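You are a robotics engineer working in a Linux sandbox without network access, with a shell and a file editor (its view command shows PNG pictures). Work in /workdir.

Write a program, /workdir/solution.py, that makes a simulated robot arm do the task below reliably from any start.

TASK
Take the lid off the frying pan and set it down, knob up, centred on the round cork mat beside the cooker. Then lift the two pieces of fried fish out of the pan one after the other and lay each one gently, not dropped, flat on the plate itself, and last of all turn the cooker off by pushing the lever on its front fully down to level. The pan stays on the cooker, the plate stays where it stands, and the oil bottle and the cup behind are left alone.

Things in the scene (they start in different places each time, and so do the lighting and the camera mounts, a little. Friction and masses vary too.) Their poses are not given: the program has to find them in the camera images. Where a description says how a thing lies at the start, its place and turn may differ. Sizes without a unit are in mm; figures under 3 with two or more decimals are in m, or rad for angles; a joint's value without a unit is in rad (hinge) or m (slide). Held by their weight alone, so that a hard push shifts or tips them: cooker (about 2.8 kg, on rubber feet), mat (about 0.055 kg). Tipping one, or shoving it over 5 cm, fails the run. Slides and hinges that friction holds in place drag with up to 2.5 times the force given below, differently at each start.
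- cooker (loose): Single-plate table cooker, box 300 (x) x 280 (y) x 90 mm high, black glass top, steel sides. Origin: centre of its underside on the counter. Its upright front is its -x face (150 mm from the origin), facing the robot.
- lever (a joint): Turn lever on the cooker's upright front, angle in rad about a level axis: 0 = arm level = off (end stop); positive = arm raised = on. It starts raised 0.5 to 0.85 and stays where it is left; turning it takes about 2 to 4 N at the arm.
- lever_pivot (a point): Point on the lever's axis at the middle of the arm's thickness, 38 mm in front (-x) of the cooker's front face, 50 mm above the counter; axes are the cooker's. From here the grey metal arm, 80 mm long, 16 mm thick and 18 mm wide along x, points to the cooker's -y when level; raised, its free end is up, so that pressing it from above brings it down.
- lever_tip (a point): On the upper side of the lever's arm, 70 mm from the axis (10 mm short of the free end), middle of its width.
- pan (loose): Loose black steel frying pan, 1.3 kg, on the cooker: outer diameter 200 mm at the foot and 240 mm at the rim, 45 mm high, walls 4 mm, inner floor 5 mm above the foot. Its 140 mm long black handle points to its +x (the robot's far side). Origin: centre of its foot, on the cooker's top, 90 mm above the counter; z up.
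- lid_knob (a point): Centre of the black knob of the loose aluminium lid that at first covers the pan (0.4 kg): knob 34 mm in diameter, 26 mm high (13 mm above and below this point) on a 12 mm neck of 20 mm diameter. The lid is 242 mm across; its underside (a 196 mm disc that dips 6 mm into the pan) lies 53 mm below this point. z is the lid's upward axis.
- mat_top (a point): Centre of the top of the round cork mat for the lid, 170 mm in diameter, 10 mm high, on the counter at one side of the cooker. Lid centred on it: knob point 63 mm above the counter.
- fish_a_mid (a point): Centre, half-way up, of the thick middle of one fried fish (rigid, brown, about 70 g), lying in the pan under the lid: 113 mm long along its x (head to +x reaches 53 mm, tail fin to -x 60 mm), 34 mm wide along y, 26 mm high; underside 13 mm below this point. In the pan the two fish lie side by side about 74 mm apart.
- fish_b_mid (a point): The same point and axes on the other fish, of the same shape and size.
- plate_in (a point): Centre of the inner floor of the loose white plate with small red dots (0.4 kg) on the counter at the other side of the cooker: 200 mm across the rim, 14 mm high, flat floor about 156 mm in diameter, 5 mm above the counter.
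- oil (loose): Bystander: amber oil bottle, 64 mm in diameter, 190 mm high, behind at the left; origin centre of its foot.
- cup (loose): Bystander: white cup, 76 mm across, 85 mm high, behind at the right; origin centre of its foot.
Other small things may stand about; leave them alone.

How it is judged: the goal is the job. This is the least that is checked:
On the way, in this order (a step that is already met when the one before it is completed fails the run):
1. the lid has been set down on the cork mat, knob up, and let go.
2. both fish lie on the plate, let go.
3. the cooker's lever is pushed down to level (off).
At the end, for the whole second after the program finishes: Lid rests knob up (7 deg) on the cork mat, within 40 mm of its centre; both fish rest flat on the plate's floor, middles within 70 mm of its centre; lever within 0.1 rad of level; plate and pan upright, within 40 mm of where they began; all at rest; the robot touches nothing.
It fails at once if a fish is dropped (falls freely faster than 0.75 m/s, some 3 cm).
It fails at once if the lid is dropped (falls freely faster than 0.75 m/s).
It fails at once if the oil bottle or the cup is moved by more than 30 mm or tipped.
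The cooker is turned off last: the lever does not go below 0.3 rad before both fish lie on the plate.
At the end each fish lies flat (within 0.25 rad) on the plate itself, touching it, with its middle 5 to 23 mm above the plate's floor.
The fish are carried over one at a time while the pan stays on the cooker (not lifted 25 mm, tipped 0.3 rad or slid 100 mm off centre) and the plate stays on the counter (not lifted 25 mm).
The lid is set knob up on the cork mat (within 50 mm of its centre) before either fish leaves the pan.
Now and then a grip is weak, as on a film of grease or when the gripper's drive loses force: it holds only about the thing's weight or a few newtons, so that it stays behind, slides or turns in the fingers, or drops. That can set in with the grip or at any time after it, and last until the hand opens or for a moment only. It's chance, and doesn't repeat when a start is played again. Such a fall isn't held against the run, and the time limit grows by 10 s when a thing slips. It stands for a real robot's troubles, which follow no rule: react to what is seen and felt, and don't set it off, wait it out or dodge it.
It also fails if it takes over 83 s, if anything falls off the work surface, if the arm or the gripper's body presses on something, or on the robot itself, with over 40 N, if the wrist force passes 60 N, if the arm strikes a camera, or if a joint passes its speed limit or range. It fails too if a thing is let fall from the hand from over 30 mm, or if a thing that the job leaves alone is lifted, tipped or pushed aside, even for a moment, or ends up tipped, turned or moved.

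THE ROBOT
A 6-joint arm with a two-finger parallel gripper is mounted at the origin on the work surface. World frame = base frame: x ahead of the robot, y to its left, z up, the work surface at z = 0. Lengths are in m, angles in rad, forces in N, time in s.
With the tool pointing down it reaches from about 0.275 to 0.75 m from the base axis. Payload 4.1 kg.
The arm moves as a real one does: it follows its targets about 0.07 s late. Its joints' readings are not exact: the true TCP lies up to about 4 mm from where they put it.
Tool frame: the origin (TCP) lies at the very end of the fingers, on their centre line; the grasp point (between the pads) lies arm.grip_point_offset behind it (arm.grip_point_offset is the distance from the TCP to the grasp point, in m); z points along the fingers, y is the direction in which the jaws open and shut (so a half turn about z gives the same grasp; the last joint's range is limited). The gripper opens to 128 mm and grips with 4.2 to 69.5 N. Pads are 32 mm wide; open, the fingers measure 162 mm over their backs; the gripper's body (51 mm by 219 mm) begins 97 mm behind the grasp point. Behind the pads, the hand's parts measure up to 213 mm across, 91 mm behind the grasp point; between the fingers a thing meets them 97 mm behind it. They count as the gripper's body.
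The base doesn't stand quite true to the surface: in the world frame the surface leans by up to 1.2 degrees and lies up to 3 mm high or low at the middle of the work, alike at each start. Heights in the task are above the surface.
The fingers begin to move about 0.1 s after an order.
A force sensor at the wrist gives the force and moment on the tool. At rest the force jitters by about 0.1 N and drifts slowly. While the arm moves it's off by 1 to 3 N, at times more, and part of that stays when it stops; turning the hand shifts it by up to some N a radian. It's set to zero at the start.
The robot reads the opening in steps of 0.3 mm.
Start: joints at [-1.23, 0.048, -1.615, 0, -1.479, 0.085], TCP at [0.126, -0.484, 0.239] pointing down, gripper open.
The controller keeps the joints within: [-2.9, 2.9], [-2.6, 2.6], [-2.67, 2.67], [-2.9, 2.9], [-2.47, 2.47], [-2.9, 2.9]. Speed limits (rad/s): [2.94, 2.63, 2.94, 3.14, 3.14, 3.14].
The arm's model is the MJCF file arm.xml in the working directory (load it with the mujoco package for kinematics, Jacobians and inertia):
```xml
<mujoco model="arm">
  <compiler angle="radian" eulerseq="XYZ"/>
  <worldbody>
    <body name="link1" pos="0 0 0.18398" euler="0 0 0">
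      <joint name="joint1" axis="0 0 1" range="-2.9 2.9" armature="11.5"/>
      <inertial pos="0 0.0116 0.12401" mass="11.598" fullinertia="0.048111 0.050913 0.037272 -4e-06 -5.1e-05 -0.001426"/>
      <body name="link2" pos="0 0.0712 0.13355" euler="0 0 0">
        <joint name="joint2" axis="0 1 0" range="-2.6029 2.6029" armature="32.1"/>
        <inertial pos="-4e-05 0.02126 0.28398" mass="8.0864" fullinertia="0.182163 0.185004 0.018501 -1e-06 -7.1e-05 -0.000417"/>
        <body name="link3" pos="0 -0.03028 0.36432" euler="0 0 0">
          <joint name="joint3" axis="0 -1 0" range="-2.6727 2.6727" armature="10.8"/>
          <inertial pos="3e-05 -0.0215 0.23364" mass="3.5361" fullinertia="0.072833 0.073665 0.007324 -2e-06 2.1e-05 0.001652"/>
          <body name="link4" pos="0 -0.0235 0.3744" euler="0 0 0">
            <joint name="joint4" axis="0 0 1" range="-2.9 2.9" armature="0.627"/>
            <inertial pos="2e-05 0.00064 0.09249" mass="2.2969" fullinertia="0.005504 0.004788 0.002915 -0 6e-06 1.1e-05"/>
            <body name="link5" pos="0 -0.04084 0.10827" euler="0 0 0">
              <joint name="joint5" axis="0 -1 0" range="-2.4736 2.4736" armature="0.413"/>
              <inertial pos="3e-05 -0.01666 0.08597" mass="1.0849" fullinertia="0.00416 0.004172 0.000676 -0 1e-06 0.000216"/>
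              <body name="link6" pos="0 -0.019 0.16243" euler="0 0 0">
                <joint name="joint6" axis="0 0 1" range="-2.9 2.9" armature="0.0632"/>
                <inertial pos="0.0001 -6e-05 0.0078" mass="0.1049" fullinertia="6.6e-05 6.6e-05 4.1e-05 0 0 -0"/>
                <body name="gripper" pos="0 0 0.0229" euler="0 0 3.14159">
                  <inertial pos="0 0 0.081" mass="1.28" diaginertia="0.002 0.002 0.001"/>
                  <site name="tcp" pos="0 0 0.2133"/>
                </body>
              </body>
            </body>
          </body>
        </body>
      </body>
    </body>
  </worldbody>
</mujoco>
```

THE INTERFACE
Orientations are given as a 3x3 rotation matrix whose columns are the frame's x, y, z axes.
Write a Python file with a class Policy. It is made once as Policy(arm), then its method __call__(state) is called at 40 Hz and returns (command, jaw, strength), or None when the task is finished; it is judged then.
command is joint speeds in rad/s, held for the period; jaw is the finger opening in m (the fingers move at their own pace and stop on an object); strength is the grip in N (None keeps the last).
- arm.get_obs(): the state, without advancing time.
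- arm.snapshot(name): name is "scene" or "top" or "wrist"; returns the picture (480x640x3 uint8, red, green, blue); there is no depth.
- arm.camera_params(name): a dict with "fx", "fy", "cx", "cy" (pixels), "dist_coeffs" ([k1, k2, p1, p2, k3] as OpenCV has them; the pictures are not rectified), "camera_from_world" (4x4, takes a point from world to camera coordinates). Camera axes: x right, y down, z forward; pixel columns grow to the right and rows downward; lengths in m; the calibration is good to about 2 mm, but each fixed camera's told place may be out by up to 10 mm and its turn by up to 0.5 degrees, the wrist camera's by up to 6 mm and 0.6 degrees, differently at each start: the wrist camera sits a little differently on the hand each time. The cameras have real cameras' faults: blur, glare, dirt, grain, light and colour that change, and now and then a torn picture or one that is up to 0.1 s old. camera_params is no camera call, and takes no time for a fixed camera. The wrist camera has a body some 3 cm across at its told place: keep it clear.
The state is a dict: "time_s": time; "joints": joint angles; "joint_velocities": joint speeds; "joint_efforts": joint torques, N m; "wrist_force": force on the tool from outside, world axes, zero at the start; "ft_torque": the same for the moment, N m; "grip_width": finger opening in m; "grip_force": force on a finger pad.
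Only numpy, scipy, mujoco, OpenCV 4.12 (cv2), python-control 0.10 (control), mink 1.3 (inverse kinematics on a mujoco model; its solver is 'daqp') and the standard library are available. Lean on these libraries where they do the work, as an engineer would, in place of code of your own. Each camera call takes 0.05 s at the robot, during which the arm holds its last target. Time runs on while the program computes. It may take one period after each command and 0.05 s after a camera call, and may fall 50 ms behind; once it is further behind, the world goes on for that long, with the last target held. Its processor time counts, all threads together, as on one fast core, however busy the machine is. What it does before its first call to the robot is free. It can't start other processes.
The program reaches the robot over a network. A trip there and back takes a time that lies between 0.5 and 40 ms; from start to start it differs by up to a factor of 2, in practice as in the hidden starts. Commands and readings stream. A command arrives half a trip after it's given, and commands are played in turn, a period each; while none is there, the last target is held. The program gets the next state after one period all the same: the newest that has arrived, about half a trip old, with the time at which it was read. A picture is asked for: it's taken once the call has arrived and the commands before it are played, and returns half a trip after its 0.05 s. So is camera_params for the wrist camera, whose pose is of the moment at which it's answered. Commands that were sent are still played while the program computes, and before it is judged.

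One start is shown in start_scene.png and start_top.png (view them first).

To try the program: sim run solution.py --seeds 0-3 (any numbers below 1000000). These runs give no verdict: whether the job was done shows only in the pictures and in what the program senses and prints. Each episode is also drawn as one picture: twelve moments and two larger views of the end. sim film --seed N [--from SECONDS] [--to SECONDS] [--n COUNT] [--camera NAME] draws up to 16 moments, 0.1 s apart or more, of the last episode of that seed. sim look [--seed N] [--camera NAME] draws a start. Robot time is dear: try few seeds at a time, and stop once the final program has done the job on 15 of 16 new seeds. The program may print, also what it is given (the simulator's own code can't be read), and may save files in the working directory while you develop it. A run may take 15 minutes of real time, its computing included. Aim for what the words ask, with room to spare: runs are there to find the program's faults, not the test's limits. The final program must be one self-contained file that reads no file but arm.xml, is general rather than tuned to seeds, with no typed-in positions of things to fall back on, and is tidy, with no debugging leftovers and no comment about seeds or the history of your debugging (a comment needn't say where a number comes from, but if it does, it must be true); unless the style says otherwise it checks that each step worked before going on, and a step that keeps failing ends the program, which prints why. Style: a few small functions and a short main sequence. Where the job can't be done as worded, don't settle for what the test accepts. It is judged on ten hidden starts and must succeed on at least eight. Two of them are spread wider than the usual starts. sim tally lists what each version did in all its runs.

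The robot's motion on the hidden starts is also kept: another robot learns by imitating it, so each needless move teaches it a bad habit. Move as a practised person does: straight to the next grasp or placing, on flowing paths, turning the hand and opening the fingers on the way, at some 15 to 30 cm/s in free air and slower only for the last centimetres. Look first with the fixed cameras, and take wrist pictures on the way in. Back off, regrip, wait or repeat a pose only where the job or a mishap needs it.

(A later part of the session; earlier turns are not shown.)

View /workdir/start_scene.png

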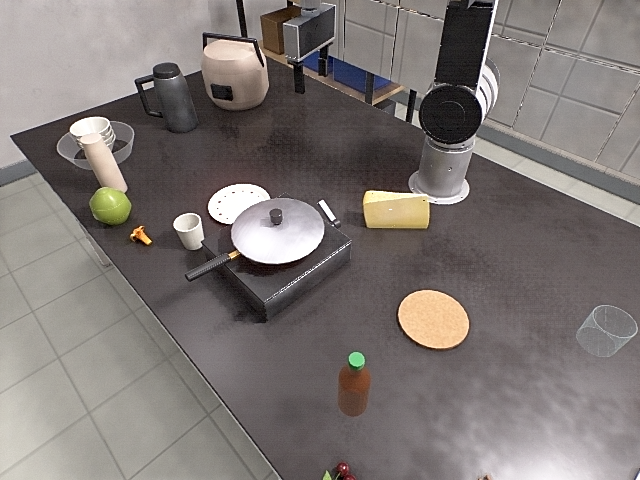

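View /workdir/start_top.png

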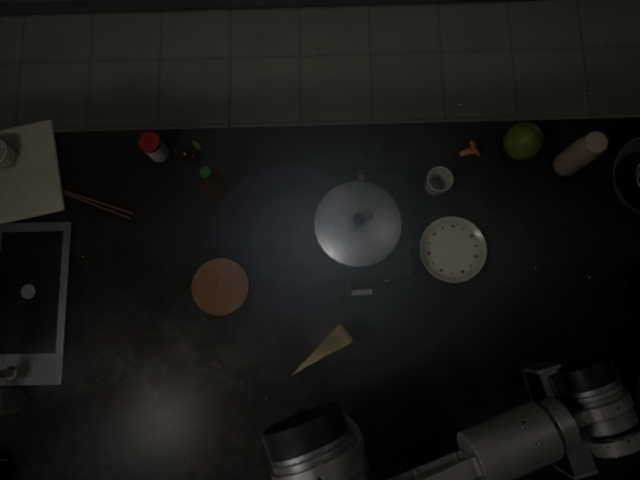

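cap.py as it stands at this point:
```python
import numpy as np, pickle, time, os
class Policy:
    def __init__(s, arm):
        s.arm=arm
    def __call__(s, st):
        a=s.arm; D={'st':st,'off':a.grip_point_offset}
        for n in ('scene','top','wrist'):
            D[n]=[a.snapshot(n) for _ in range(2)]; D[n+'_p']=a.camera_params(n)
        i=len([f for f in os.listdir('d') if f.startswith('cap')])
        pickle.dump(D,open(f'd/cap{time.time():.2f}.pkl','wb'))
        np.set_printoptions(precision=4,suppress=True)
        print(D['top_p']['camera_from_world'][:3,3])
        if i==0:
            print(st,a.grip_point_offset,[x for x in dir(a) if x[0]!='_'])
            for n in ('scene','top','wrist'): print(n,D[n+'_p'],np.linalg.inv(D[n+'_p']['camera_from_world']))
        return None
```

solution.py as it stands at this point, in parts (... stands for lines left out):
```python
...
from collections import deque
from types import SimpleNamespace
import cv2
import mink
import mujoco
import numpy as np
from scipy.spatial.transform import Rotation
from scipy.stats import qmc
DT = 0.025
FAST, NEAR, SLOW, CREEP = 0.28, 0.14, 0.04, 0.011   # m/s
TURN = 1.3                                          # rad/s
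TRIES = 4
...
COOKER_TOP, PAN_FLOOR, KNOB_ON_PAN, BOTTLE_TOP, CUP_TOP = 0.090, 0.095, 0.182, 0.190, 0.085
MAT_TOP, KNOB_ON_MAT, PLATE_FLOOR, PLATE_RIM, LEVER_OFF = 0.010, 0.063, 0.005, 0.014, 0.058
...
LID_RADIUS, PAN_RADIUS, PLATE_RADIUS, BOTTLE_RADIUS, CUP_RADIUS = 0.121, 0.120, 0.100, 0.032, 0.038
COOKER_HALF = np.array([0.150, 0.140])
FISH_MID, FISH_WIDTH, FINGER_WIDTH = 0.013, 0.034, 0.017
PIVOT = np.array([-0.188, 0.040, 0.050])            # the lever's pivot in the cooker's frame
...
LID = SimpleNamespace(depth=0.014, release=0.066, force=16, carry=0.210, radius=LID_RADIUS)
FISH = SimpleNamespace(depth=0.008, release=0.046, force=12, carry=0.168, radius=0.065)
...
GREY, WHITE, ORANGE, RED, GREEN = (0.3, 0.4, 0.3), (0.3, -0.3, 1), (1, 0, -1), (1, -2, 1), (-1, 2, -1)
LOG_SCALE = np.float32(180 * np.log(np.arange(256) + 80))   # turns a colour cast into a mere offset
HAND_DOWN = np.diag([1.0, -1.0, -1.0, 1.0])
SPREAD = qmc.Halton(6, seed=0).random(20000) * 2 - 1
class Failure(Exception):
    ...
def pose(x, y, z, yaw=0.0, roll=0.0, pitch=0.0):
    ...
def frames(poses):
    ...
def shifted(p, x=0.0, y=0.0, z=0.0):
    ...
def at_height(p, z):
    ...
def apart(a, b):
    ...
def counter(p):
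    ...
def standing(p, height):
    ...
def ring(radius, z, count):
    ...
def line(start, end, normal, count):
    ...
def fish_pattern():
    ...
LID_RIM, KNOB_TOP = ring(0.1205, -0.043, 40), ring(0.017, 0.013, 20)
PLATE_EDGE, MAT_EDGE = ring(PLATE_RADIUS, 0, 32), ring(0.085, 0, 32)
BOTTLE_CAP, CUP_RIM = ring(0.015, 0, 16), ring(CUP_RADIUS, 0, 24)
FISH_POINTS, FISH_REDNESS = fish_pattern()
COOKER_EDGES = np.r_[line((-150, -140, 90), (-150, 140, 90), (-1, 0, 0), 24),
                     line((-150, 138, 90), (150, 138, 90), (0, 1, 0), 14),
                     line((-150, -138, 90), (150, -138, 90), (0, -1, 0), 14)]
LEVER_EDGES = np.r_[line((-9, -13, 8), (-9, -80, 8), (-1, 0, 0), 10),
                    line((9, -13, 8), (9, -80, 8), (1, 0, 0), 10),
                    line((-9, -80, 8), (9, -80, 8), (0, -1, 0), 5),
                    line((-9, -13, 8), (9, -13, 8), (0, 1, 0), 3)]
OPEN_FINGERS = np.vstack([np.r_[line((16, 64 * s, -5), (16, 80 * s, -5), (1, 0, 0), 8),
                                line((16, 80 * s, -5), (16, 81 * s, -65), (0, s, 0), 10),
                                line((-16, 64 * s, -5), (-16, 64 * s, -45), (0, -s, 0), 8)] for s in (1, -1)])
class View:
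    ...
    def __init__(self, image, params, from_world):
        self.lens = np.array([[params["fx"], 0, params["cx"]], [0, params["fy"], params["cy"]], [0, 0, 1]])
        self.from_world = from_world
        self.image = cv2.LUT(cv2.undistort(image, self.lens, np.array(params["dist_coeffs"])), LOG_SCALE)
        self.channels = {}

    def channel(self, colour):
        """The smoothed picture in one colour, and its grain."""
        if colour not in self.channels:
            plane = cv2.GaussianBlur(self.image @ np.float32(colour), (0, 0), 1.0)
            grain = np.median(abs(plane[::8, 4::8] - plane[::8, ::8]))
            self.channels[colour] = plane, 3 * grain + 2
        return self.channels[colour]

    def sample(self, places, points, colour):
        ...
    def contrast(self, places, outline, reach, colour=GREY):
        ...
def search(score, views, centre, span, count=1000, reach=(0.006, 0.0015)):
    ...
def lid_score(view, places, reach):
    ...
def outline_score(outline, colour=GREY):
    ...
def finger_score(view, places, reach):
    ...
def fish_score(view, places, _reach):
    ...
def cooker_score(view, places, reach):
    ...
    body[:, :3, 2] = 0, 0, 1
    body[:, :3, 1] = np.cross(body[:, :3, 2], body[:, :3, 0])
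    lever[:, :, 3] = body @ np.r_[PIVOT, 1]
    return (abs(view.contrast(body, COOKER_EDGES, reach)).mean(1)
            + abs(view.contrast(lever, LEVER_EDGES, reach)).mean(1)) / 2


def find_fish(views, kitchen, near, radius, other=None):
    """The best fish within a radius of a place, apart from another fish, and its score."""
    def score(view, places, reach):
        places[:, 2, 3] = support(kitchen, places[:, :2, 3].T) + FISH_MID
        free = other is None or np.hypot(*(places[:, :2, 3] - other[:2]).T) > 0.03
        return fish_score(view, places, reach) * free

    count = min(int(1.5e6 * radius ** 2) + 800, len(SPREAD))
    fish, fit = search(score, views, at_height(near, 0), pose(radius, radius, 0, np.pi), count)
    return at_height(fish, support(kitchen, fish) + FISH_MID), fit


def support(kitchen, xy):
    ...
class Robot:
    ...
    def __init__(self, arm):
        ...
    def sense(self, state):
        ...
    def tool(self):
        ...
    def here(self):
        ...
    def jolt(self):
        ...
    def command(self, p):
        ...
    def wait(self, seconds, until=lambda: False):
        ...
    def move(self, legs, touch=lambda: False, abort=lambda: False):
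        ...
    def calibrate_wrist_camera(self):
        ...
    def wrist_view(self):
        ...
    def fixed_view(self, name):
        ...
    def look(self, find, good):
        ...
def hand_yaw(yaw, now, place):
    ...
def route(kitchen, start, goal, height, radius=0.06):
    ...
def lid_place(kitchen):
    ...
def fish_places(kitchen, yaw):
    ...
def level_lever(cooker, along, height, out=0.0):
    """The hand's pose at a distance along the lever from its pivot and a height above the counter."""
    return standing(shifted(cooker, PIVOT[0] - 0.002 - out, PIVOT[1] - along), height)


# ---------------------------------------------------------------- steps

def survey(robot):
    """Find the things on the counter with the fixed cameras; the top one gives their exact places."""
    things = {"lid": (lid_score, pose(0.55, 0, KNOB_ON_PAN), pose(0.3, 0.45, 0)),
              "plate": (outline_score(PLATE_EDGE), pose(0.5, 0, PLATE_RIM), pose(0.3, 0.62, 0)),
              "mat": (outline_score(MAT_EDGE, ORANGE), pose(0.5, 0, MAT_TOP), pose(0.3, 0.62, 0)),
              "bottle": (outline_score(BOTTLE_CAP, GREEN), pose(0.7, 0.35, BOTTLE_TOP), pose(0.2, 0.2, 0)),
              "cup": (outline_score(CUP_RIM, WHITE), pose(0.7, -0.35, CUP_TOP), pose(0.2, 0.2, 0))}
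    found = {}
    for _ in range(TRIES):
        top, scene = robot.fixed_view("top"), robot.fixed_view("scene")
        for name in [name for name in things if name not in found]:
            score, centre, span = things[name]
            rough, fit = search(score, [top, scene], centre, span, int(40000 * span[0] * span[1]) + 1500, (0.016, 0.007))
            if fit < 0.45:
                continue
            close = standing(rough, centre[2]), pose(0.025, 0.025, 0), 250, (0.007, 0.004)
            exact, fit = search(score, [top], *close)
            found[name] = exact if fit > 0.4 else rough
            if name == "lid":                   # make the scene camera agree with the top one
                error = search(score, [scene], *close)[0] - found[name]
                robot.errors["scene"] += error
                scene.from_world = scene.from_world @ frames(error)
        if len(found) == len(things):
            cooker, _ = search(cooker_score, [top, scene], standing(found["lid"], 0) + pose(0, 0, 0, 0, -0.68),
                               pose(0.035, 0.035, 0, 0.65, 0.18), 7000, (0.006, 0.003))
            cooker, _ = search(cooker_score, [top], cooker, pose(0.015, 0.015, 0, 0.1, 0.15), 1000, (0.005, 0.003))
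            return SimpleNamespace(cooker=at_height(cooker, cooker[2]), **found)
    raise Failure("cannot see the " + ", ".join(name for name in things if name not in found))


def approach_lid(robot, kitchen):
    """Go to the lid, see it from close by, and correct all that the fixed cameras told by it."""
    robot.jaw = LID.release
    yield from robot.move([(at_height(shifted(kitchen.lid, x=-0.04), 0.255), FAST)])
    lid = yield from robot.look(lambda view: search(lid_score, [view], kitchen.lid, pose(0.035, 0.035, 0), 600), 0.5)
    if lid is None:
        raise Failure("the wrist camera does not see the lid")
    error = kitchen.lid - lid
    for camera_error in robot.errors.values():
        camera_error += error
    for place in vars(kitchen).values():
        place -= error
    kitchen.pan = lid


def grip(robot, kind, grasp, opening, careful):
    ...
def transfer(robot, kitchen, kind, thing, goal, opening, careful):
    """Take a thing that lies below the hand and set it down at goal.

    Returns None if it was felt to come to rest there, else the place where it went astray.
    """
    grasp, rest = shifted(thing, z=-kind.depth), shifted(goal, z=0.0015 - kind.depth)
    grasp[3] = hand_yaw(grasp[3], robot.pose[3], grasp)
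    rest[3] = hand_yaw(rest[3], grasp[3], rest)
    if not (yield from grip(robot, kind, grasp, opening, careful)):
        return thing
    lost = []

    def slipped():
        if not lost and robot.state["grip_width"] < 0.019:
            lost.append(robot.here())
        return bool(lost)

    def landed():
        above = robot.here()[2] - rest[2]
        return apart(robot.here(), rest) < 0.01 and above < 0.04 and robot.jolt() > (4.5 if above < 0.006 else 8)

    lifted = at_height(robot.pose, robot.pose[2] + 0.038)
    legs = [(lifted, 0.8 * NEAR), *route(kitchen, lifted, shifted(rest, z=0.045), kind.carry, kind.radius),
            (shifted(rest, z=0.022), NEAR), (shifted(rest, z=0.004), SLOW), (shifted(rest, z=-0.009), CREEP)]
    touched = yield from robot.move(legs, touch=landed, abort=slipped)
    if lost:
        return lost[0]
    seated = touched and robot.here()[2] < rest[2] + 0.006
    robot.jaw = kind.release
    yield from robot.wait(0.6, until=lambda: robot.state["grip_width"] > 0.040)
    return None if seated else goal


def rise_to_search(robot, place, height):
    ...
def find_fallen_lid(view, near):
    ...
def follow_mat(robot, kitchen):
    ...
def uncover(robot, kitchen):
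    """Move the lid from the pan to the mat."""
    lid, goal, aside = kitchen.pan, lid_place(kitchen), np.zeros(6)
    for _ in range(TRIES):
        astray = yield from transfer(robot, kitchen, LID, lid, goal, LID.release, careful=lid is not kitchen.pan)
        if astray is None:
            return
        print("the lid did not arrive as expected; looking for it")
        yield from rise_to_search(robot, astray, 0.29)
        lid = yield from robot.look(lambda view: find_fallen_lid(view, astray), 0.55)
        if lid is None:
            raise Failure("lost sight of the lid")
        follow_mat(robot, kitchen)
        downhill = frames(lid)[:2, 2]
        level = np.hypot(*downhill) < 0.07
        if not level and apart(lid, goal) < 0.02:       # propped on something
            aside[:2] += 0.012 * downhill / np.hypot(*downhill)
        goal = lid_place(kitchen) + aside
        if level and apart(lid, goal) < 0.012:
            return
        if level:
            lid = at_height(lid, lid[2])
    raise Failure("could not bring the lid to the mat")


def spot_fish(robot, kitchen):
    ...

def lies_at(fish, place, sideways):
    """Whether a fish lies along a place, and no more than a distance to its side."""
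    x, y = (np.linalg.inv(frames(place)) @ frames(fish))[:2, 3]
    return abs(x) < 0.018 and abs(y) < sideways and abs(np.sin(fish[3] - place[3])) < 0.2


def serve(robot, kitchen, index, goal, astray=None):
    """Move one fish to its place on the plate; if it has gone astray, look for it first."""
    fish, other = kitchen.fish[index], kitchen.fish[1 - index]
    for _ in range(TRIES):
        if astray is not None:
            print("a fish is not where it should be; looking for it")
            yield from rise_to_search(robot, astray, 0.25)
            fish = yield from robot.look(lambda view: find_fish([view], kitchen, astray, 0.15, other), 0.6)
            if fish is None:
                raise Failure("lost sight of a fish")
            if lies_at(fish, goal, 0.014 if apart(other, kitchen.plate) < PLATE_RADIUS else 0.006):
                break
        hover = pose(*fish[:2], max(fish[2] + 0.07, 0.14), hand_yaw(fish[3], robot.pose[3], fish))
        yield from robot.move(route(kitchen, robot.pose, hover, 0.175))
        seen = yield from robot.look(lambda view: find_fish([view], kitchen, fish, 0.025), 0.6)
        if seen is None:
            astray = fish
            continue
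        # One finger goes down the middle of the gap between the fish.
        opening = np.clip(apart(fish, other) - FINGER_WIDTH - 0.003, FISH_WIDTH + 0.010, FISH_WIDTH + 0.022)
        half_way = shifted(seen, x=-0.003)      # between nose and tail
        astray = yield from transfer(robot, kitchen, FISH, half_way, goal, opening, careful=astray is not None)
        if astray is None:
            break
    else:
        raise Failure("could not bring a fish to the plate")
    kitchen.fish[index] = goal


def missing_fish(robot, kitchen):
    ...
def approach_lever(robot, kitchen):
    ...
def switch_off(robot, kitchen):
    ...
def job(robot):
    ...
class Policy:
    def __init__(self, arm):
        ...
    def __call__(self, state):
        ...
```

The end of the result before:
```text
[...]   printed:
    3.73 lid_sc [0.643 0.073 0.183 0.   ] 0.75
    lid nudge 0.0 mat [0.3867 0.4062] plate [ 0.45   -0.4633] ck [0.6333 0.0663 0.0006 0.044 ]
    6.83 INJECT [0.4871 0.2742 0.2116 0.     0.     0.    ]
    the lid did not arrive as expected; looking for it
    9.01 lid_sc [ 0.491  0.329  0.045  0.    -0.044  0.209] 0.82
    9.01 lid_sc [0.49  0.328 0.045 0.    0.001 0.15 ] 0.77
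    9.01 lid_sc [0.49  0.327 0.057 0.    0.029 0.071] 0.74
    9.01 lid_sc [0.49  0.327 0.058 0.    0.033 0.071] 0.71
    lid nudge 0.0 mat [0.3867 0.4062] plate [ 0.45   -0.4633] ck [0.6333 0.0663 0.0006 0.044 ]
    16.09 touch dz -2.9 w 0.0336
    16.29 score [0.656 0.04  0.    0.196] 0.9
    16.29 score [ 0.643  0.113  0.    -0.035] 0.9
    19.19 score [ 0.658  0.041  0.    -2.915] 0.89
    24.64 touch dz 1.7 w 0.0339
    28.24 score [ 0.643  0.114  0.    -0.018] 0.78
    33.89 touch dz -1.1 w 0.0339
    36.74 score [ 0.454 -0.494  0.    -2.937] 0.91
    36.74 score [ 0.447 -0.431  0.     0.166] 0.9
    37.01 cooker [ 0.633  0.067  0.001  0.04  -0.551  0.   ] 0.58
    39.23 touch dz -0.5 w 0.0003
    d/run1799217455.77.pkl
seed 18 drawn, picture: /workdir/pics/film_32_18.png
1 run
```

```bash
cd /workdir; python - <<'E'
import pickle,cv2,numpy as np
L,P,K=pickle.load(open('d/run1799217368.32.pkl','rb'))
cv2.imwrite('pics/r.png',np.hstack([P[1][1],P[2][1]])[...,::-1])
from solution import *
V=[View(*p[1:]) for p in P[1:3]]
for vs in (V,V[:1],V[1:],[View(*p[1:]) for p in P[3:5]]):
  for c in (WHITE,GREY):
    print(search(outline_score(CUP_RIM,c),vs,pose(.7,-.35,CUP_TOP),pose(.2,.2,0),3100,(.016,.007)))
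for v in V: print(search(lid_score,[v],pose(.55,0,KNOB_ON_PAN),pose(.3,.45,0),7000,(.016,.007)))
E
```

View /workdir/pics/r.png

```text
(array([ 0.70579469, -0.26211131,  0.085     ,  0.        ,  0.        ,
        0.        ]), np.float32(0.43132567))
(array([ 0.70578218, -0.26200169,  0.085     ,  0.        ,  0.        ,
        0.        ]), np.float32(0.43579447))
(array([ 0.71254952, -0.27399999,  0.085     ,  0.        ,  0.        ,
        0.        ]), np.float32(0.5796533))
(array([ 0.71235466, -0.27335636,  0.085     ,  0.        ,  0.        ,
        0.        ]), np.float32(0.5834231))
(array([ 0.67534602, -0.31126643,  0.085     ,  0.        ,  0.        ,
        0.        ]), np.float32(0.88864785))
(array([ 0.67416048, -0.31087005,  0.085     ,  0.        ,  0.        ,
        0.        ]), np.float32(0.874192))
(array([ 0.70041505, -0.26697312,  0.085     ,  0.        ,  0.        ,
        0.        ]), np.float32(0.42072454))
(array([ 0.69770476, -0.26553891,  0.085     ,  0.        ,  0.        ,
        0.        ]), np.float32(0.44368285))
(array([0.63015563, 0.00534286, 0.182     , 0.        , 0.        ,
       0.        ]), np.float32(0.908178))
(array([0.63425884, 0.01610113, 0.182     , 0.        , 0.        ,
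       0.        ]), np.float32(0.7843195))
```

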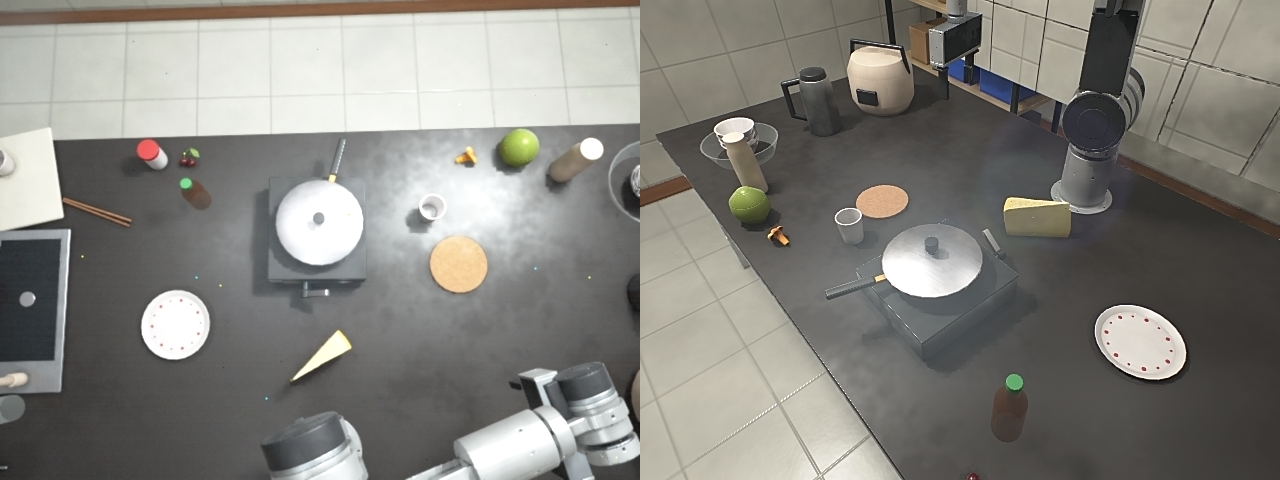

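```bash
cd /workdir; python - <<'E'
s=open('solution.py').read()
def rep(a,b):
    global s
    assert s.count(a)==1,a
    s=s.replace(a,b)
def between(a,b,new):
    global s
    i=s.index(a);j=s.index(b,i);s=s[:i]+new+s[j:]
rep('''cv2.LUT(cv2.undistort(image, self.lens, np.array(params["dist_coeffs"])), LOG_SCALE)''','''cv2.undistort(image, self.lens, np.array(params["dist_coeffs"]))''')
rep('''            plane = cv2.GaussianBlur(self.image @''','''            image = cv2.LUT(self.image, LOG_SCALE) if colour == RED else self.image
            plane = cv2.GaussianBlur(image @''')
rep("TRIES = 4","TRIES = 5")
rep('''def find_fish(''','''def locate(views, score, centre, span):
    """A round thing's (pose, score) in each view. Any view may propose it; the others back it up."""
    proposals = []
    for view in views:
        rough, _ = search(score, [view], centre, span, int(50000 * span[0] * span[1]) + 1000, (0.016, 0.005))
        proposals.append([search(score, [v], standing(rough, centre[2]), pose(0.028, 0.028, 0), 250, (0.008, 0.004))
                          for v in views])
    return max(proposals, key=lambda seen: sum(max(fit, 0.25) for _, fit in seen))


def find_fish(''')
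between("def survey(","def approach_lid",'''def survey(robot):
    """Find the things on the counter with the fixed cameras, of which the top one is the more exact."""
    things = {"lid": (lid_score, pose(0.55, 0, KNOB_ON_PAN), pose(0.3, 0.45, 0)),
              "plate": (outline_score(PLATE_EDGE), pose(0.5, 0, PLATE_RIM), pose(0.3, 0.62, 0)),
              "mat": (outline_score(MAT_EDGE, ORANGE), pose(0.5, 0, MAT_TOP), pose(0.3, 0.62, 0)),
              "bottle": (outline_score(BOTTLE_CAP, GREEN), pose(0.7, 0.35, BOTTLE_TOP), pose(0.2, 0.2, 0)),
              "cup": (outline_score(CUP_RIM, WHITE), pose(0.7, -0.35, CUP_TOP), pose(0.2, 0.18, 0))}
    found = {}
    for attempt in range(TRIES):
        top, scene = views = robot.fixed_view("top"), robot.fixed_view("scene")
        for name in [name for name in things if name not in found]:
            (by_top, top_fit), (by_scene, scene_fit) = locate(views, *things[name])
            if max(top_fit, scene_fit) > 0.6 - 0.06 * attempt:
                found[name] = by_top if top_fit > min(0.6, scene_fit) else by_scene
            if name == "lid" and min(top_fit, scene_fit) > 0.55:    # make the two cameras agree
                robot.errors["scene"] += by_scene - by_top
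                scene.from_world = scene.from_world @ frames(by_scene - by_top)
        if len(found) == len(things):
            cooker, _ = search(cooker_score, views, standing(found["lid"], 0) + pose(0, 0, 0, 0, -0.68),
                               pose(0.035, 0.035, 0, 0.65, 0.18), 7000, (0.006, 0.003))
            cooker, _ = search(cooker_score, [top], cooker, pose(0.015, 0.015, 0, 0.1, 0.15), 1000, (0.005, 0.003))
            return SimpleNamespace(cooker=at_height(cooker, cooker[2]), **found)
    raise Failure("cannot see the " + ", ".join(name for name in things if name not in found))


''')
between("def grip(","    lost = []",'''def grip(robot, kind, thing, opening, careful):
    """Go down to a thing that lies below the hand and close on it; returns whether it is held."""
    grasp = shifted(thing, z=-kind.depth)
    grasp[3] = hand_yaw(grasp[3], robot.pose[3], grasp)
    robot.jaw = opening
    legs = [(shifted(grasp, z=0.04), 1.5 * NEAR), (grasp, 0.6 * SLOW if careful else 0.7 * NEAR)]
    blocked = yield from robot.move(legs, touch=lambda: robot.jolt() > 8)
    if blocked and robot.here()[2] > grasp[2] + 0.006:
        return False
    robot.jaw, robot.strength = 0.0, kind.force
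    yield from robot.wait(0.7, until=lambda: robot.state["grip_force"] > 0.8 * kind.force)
    return 0.02 < robot.state["grip_width"] < 0.045


def let_go(robot, kind):
    robot.jaw = kind.release
    yield from robot.wait(0.6, until=lambda: robot.state["grip_width"] > 0.040)


def carry(robot, kitchen, kind, goal):
    """Set the held thing down at goal.

    Returns None if it was felt to come to rest there, else the place where it went astray.
    """
    rest = shifted(goal, z=0.0015 - kind.depth)
    rest[3] = hand_yaw(rest[3], robot.pose[3], rest)
''')
rep('''    robot.jaw = kind.release
    yield from robot.wait(0.6, until=lambda: robot.state["grip_width"] > 0.040)
    return None if''','''    yield from let_go(robot, kind)
    return None if''')
rep('''        astray = yield from transfer(robot, kitchen, LID, lid, goal, LID.release, careful=lid is not kitchen.pan)
''','''        held = yield from grip(robot, LID, lid, LID.release, careful=lid is not kitchen.pan)
        astray = (yield from carry(robot, kitchen, LID, goal)) if held else lid
''')
rep('''        astray = yield from transfer(robot, kitchen, FISH, half_way, goal, opening, careful=astray is not None)
        if astray is None:
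            break
''','''        held = yield from grip(robot, FISH, half_way, opening, careful=astray is not None)
        if held and robot.state["grip_width"] < FISH_WIDTH - 0.005:
            yield from tip_flat(robot, kitchen, other)
            held = False
        astray = (yield from carry(robot, kitchen, FISH, goal)) if held else seen
        if astray is None:
            break
''')
rep('''def serve(''','''def tip_flat(robot, kitchen, other):
    """The fish in the fingers has fallen on its side: push its upper edge over, towards free room."""
    def room(side):
        beside = shifted(robot.pose, y=0.08 * side)
        return abs(support(kitchen, beside) - floor) < 0.003, apart(beside, other)

    print("the fish lies on its side; tipping it flat")
    floor = support(kitchen, robot.pose)
    raised, side = at_height(robot.pose, floor + 0.027), max((-1, 1), key=room)
    yield from let_go(robot, FISH)
    yield from robot.move([(raised, NEAR)])
    yield from robot.move([(shifted(raised, y=0.036 * side), SLOW)])


def serve(''')
open('solution.py','w').write(s)
E
sim run cap.py --seeds 100-119 | tail -1
cat > t4.py <<'E'
import pickle,glob,numpy as np,cv2,time
import solution as S
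from solution import *
cv2.setNumThreads(1)
np.set_printoptions(precision=3,suppress=True,linewidth=200)
Ds=[pickle.load(open(f,'rb')) for f in sorted(glob.glob('d/cap*'))]
L,P,K=pickle.load(open('d/run1799217368.32.pkl','rb'));Ds.append({'top':[P[1][1]],'top_p':P[1][2],'scene':[P[2][1]],'scene_p':P[2][2]})
class R:
    def __init__(s,D,i):s.D=D;s.i=i;s.errors={'scene':np.zeros(6),'top':np.zeros(6)}
    def fixed_view(s,n):return View(s.D[n][s.i],s.D[n+'_p'],s.D[n+'_p']['camera_from_world']@frames(s.errors[n]))
_l=S.locate;out=[]
def lo(*a):
    r=_l(*a);out.append(f'{r[0][1]:.2f}/{r[1][1]:.2f}({apart(r[0][0],r[1][0])*1000:2.0f})');return r
S.locate=lo;ims=[]
for i,D in enumerate(Ds):
    out.clear();r=R(D,0);t=time.time();k=survey(r);print(i,*out,k.lid[:2],round(apart(lid_place(k),k.mat),3),round(time.time()-t,2))
    v=r.fixed_view('top');im=v.image.copy()
    for p,o in((k.lid,LID_RIM),(k.plate,PLATE_EDGE),(k.mat,MAT_EDGE),(k.bottle,BOTTLE_CAP),(k.cup,CUP_RIM),(k.cooker,COOKER_EDGES)):
        q=v.lens@v.from_world[:3]@frames(p)@np.c_[o[:,:3],np.ones(len(o))].T
        for u in (q[:2]/q[2]).T:cv2.circle(im,tuple(int(a) for a in u.round()),1,(255,0,255),-1)
    ims.append(im[130:370,110:540])
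ims=ims[12:]+[0*ims[0]]*3
cv2.imwrite('pics/r.png',np.vstack([np.hstack(ims[i:i+4]) for i in range(0,24,4)])[...,::-1])
E
python t4.py
```

View /workdir/pics/r.png

```text
20 run
0 0.92/0.79(21) 0.96/0.92( 6) 0.92/0.91( 3) 0.96/0.97( 2) 0.93/0.87( 5) [0.678 0.125] 0.019 0.97
1 0.93/0.79( 8) 0.94/0.89( 7) 0.91/0.78( 6) 0.96/0.90( 5) 0.92/0.76( 9) [ 0.68 -0.06] 0.0 1.14
2 0.91/0.89( 9) 0.95/0.96( 2) 0.91/0.90( 9) 0.92/0.97(10) 0.94/0.87( 7) [ 0.618 -0.04 ] 0.0 0.94
3 0.91/0.78(13) 0.93/0.93( 3) 0.87/0.91( 6) 0.90/0.97( 5) 0.90/0.79( 8) [0.651 0.034] 0.0 0.83
4 0.94/0.71( 5) 0.95/0.61(20) 0.93/0.93( 9) 0.96/0.96( 5) 0.94/0.85( 6) [ 0.623 -0.033] 0.0 0.96
5 0.91/0.72( 6) 0.93/0.91( 7) 0.92/0.71( 7) 0.96/0.90( 6) 0.91/0.74( 5) [0.631 0.1  ] 0.0 1.37
6 0.90/0.78( 6) 0.94/0.75( 4) 0.85/0.82( 5) 0.90/0.92( 4) 0.90/0.85( 4) [ 0.659 -0.134] 0.0 1.39
7 0.94/0.86(10) 0.96/0.96( 3) 0.93/0.88( 6) 0.96/0.97( 8) 0.94/0.90( 5) [ 0.657 -0.022] 0.0 1.36
8 0.92/0.64(15) 0.94/0.86( 7) 0.84/0.93( 3) 0.93/0.97( 2) 0.92/0.87( 6) [ 0.693 -0.003] 0.0 1.17
9 0.93/0.76( 7) 0.95/0.92( 1) 0.90/0.89( 5) 0.95/0.96( 1) 0.92/0.84( 2) [ 0.672 -0.062] 0.0 1.13
10 0.82/0.79( 9) 0.90/0.92( 8) 0.48/0.81( 7) 0.80/0.96( 6) 0.76/0.79(12) [0.662 0.033] 0.0 1.17
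11 0.91/0.79(14) 0.94/0.69( 6) 0.59/0.88( 7) 0.94/0.96( 2) 0.90/0.85( 4) [ 0.621 -0.12 ] 0.0 1.07
12 0.92/0.76(12) 0.94/0.90( 7) 0.89/0.81( 2) 0.93/0.92( 7) 0.89/0.82( 1) [0.668 0.011] 0.02 0.7
13 0.94/0.63( 9) 0.96/0.94( 7) 0.94/0.82( 7) 0.96/0.97( 6) 0.95/0.87( 1) [ 0.67  -0.105] 0.0 0.76
14 0.87/0.80( 9) 0.95/0.96(10) 0.92/0.89( 4) 0.96/0.97( 7) 0.90/0.92( 6) [0.647 0.108] 0.0 1.06
15 0.92/0.79(17) 0.95/0.92( 6) 0.87/0.62(14) 0.97/0.97( 6) 0.94/0.88( 4) [0.663 0.099] 0.0 0.64
16 0.83/0.67(18) 0.95/0.67(25) 0.90/0.90( 6) 0.83/0.96( 8) 0.93/0.87(10) [ 0.66  -0.022] 0.0 0.65
17 0.94/0.79(13) 0.95/0.93( 9) 0.90/0.92( 5) 0.94/0.95( 7) 0.94/0.89( 6) [0.62  0.058] 0.0 1.0
18 0.93/0.79(20) 0.95/0.70( 3) 0.91/0.86( 1) 0.96/0.96( 2) 0.93/0.88( 6) [ 0.65  -0.064] 0.0 1.15
19 0.91/0.82( 5) 0.92/0.95( 8) 0.87/0.87( 4) 0.92/0.94(12) 0.92/0.84( 4) [ 0.658 -0.01 ] 0.0 1.16
20 0.92/0.83(13) 0.96/0.95( 5) 0.92/0.91(13) 0.94/0.97(12) 0.93/0.83( 6) [ 0.663 -0.015] 0.0 0.74
21 0.90/0.77(27) 0.95/0.95( 5) 0.91/0.43(15) 0.96/0.96( 2) 0.93/0.89( 7) [0.647 0.111] 0.019 0.72
22 0.91/0.52(10) 0.95/0.67(10) 0.87/0.83(17) 0.92/0.97(18) 0.91/0.90(15) [ 0.621 -0.16 ] 0.018 1.08
23 0.93/0.57(30) 0.95/0.90( 4) 0.82/0.88(11) 0.95/0.96( 4) 0.93/0.88( 7) [ 0.682 -0.02 ] 0.0 1.08
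24 0.90/0.87(20) 0.93/0.94( 1) 0.83/0.89( 2) 0.89/0.97( 7) 0.90/0.77( 7) [0.665 0.059] 0.0 1.16
25 0.90/0.84(13) 0.94/0.95( 2) 0.87/0.93(10) 0.91/0.97(10) 0.91/0.86( 5) [ 0.652 -0.064] 0.016 1.15
26 0.94/0.81(17) 0.96/0.92( 6) 0.93/0.93( 2) 0.96/0.96( 2) 0.94/0.89( 4) [ 0.715 -0.008] 0.0 1.03
27 0.85/0.74(12) 0.91/0.87(16) 0.79/0.94( 4) 0.86/0.97( 1) 0.86/0.65( 8) [ 0.625 -0.09 ] 0.0 0.81
28 0.19/0.81(17) 0.74/0.94(16) 0.89/0.87(14) 0.83/0.96(12) 0.73/0.87(14) [0.684 0.038] 0.0 0.72
29 0.89/0.75( 8) 0.93/0.93( 5) 0.82/0.82( 4) 0.90/0.94( 2) 0.86/0.87( 5) [ 0.607 -0.072] 0.0 0.67
30 0.93/0.76( 4) 0.92/0.91( 4) 0.91/0.29(22) 0.96/0.82(18) 0.91/0.71( 5) [ 0.658 -0.068] 0.0 0.61
31 0.95/0.74(20) 0.96/0.93( 7) 0.93/0.85( 7) 0.97/0.95( 2) 0.92/0.90( 5) [0.637 0.043] 0.0 0.61
32 0.91/0.76( 9) 0.95/0.96( 8) 0.92/0.90( 7) 0.95/0.97( 8) 0.59/0.91( 9) [0.63  0.006] 0.0 0.92
```

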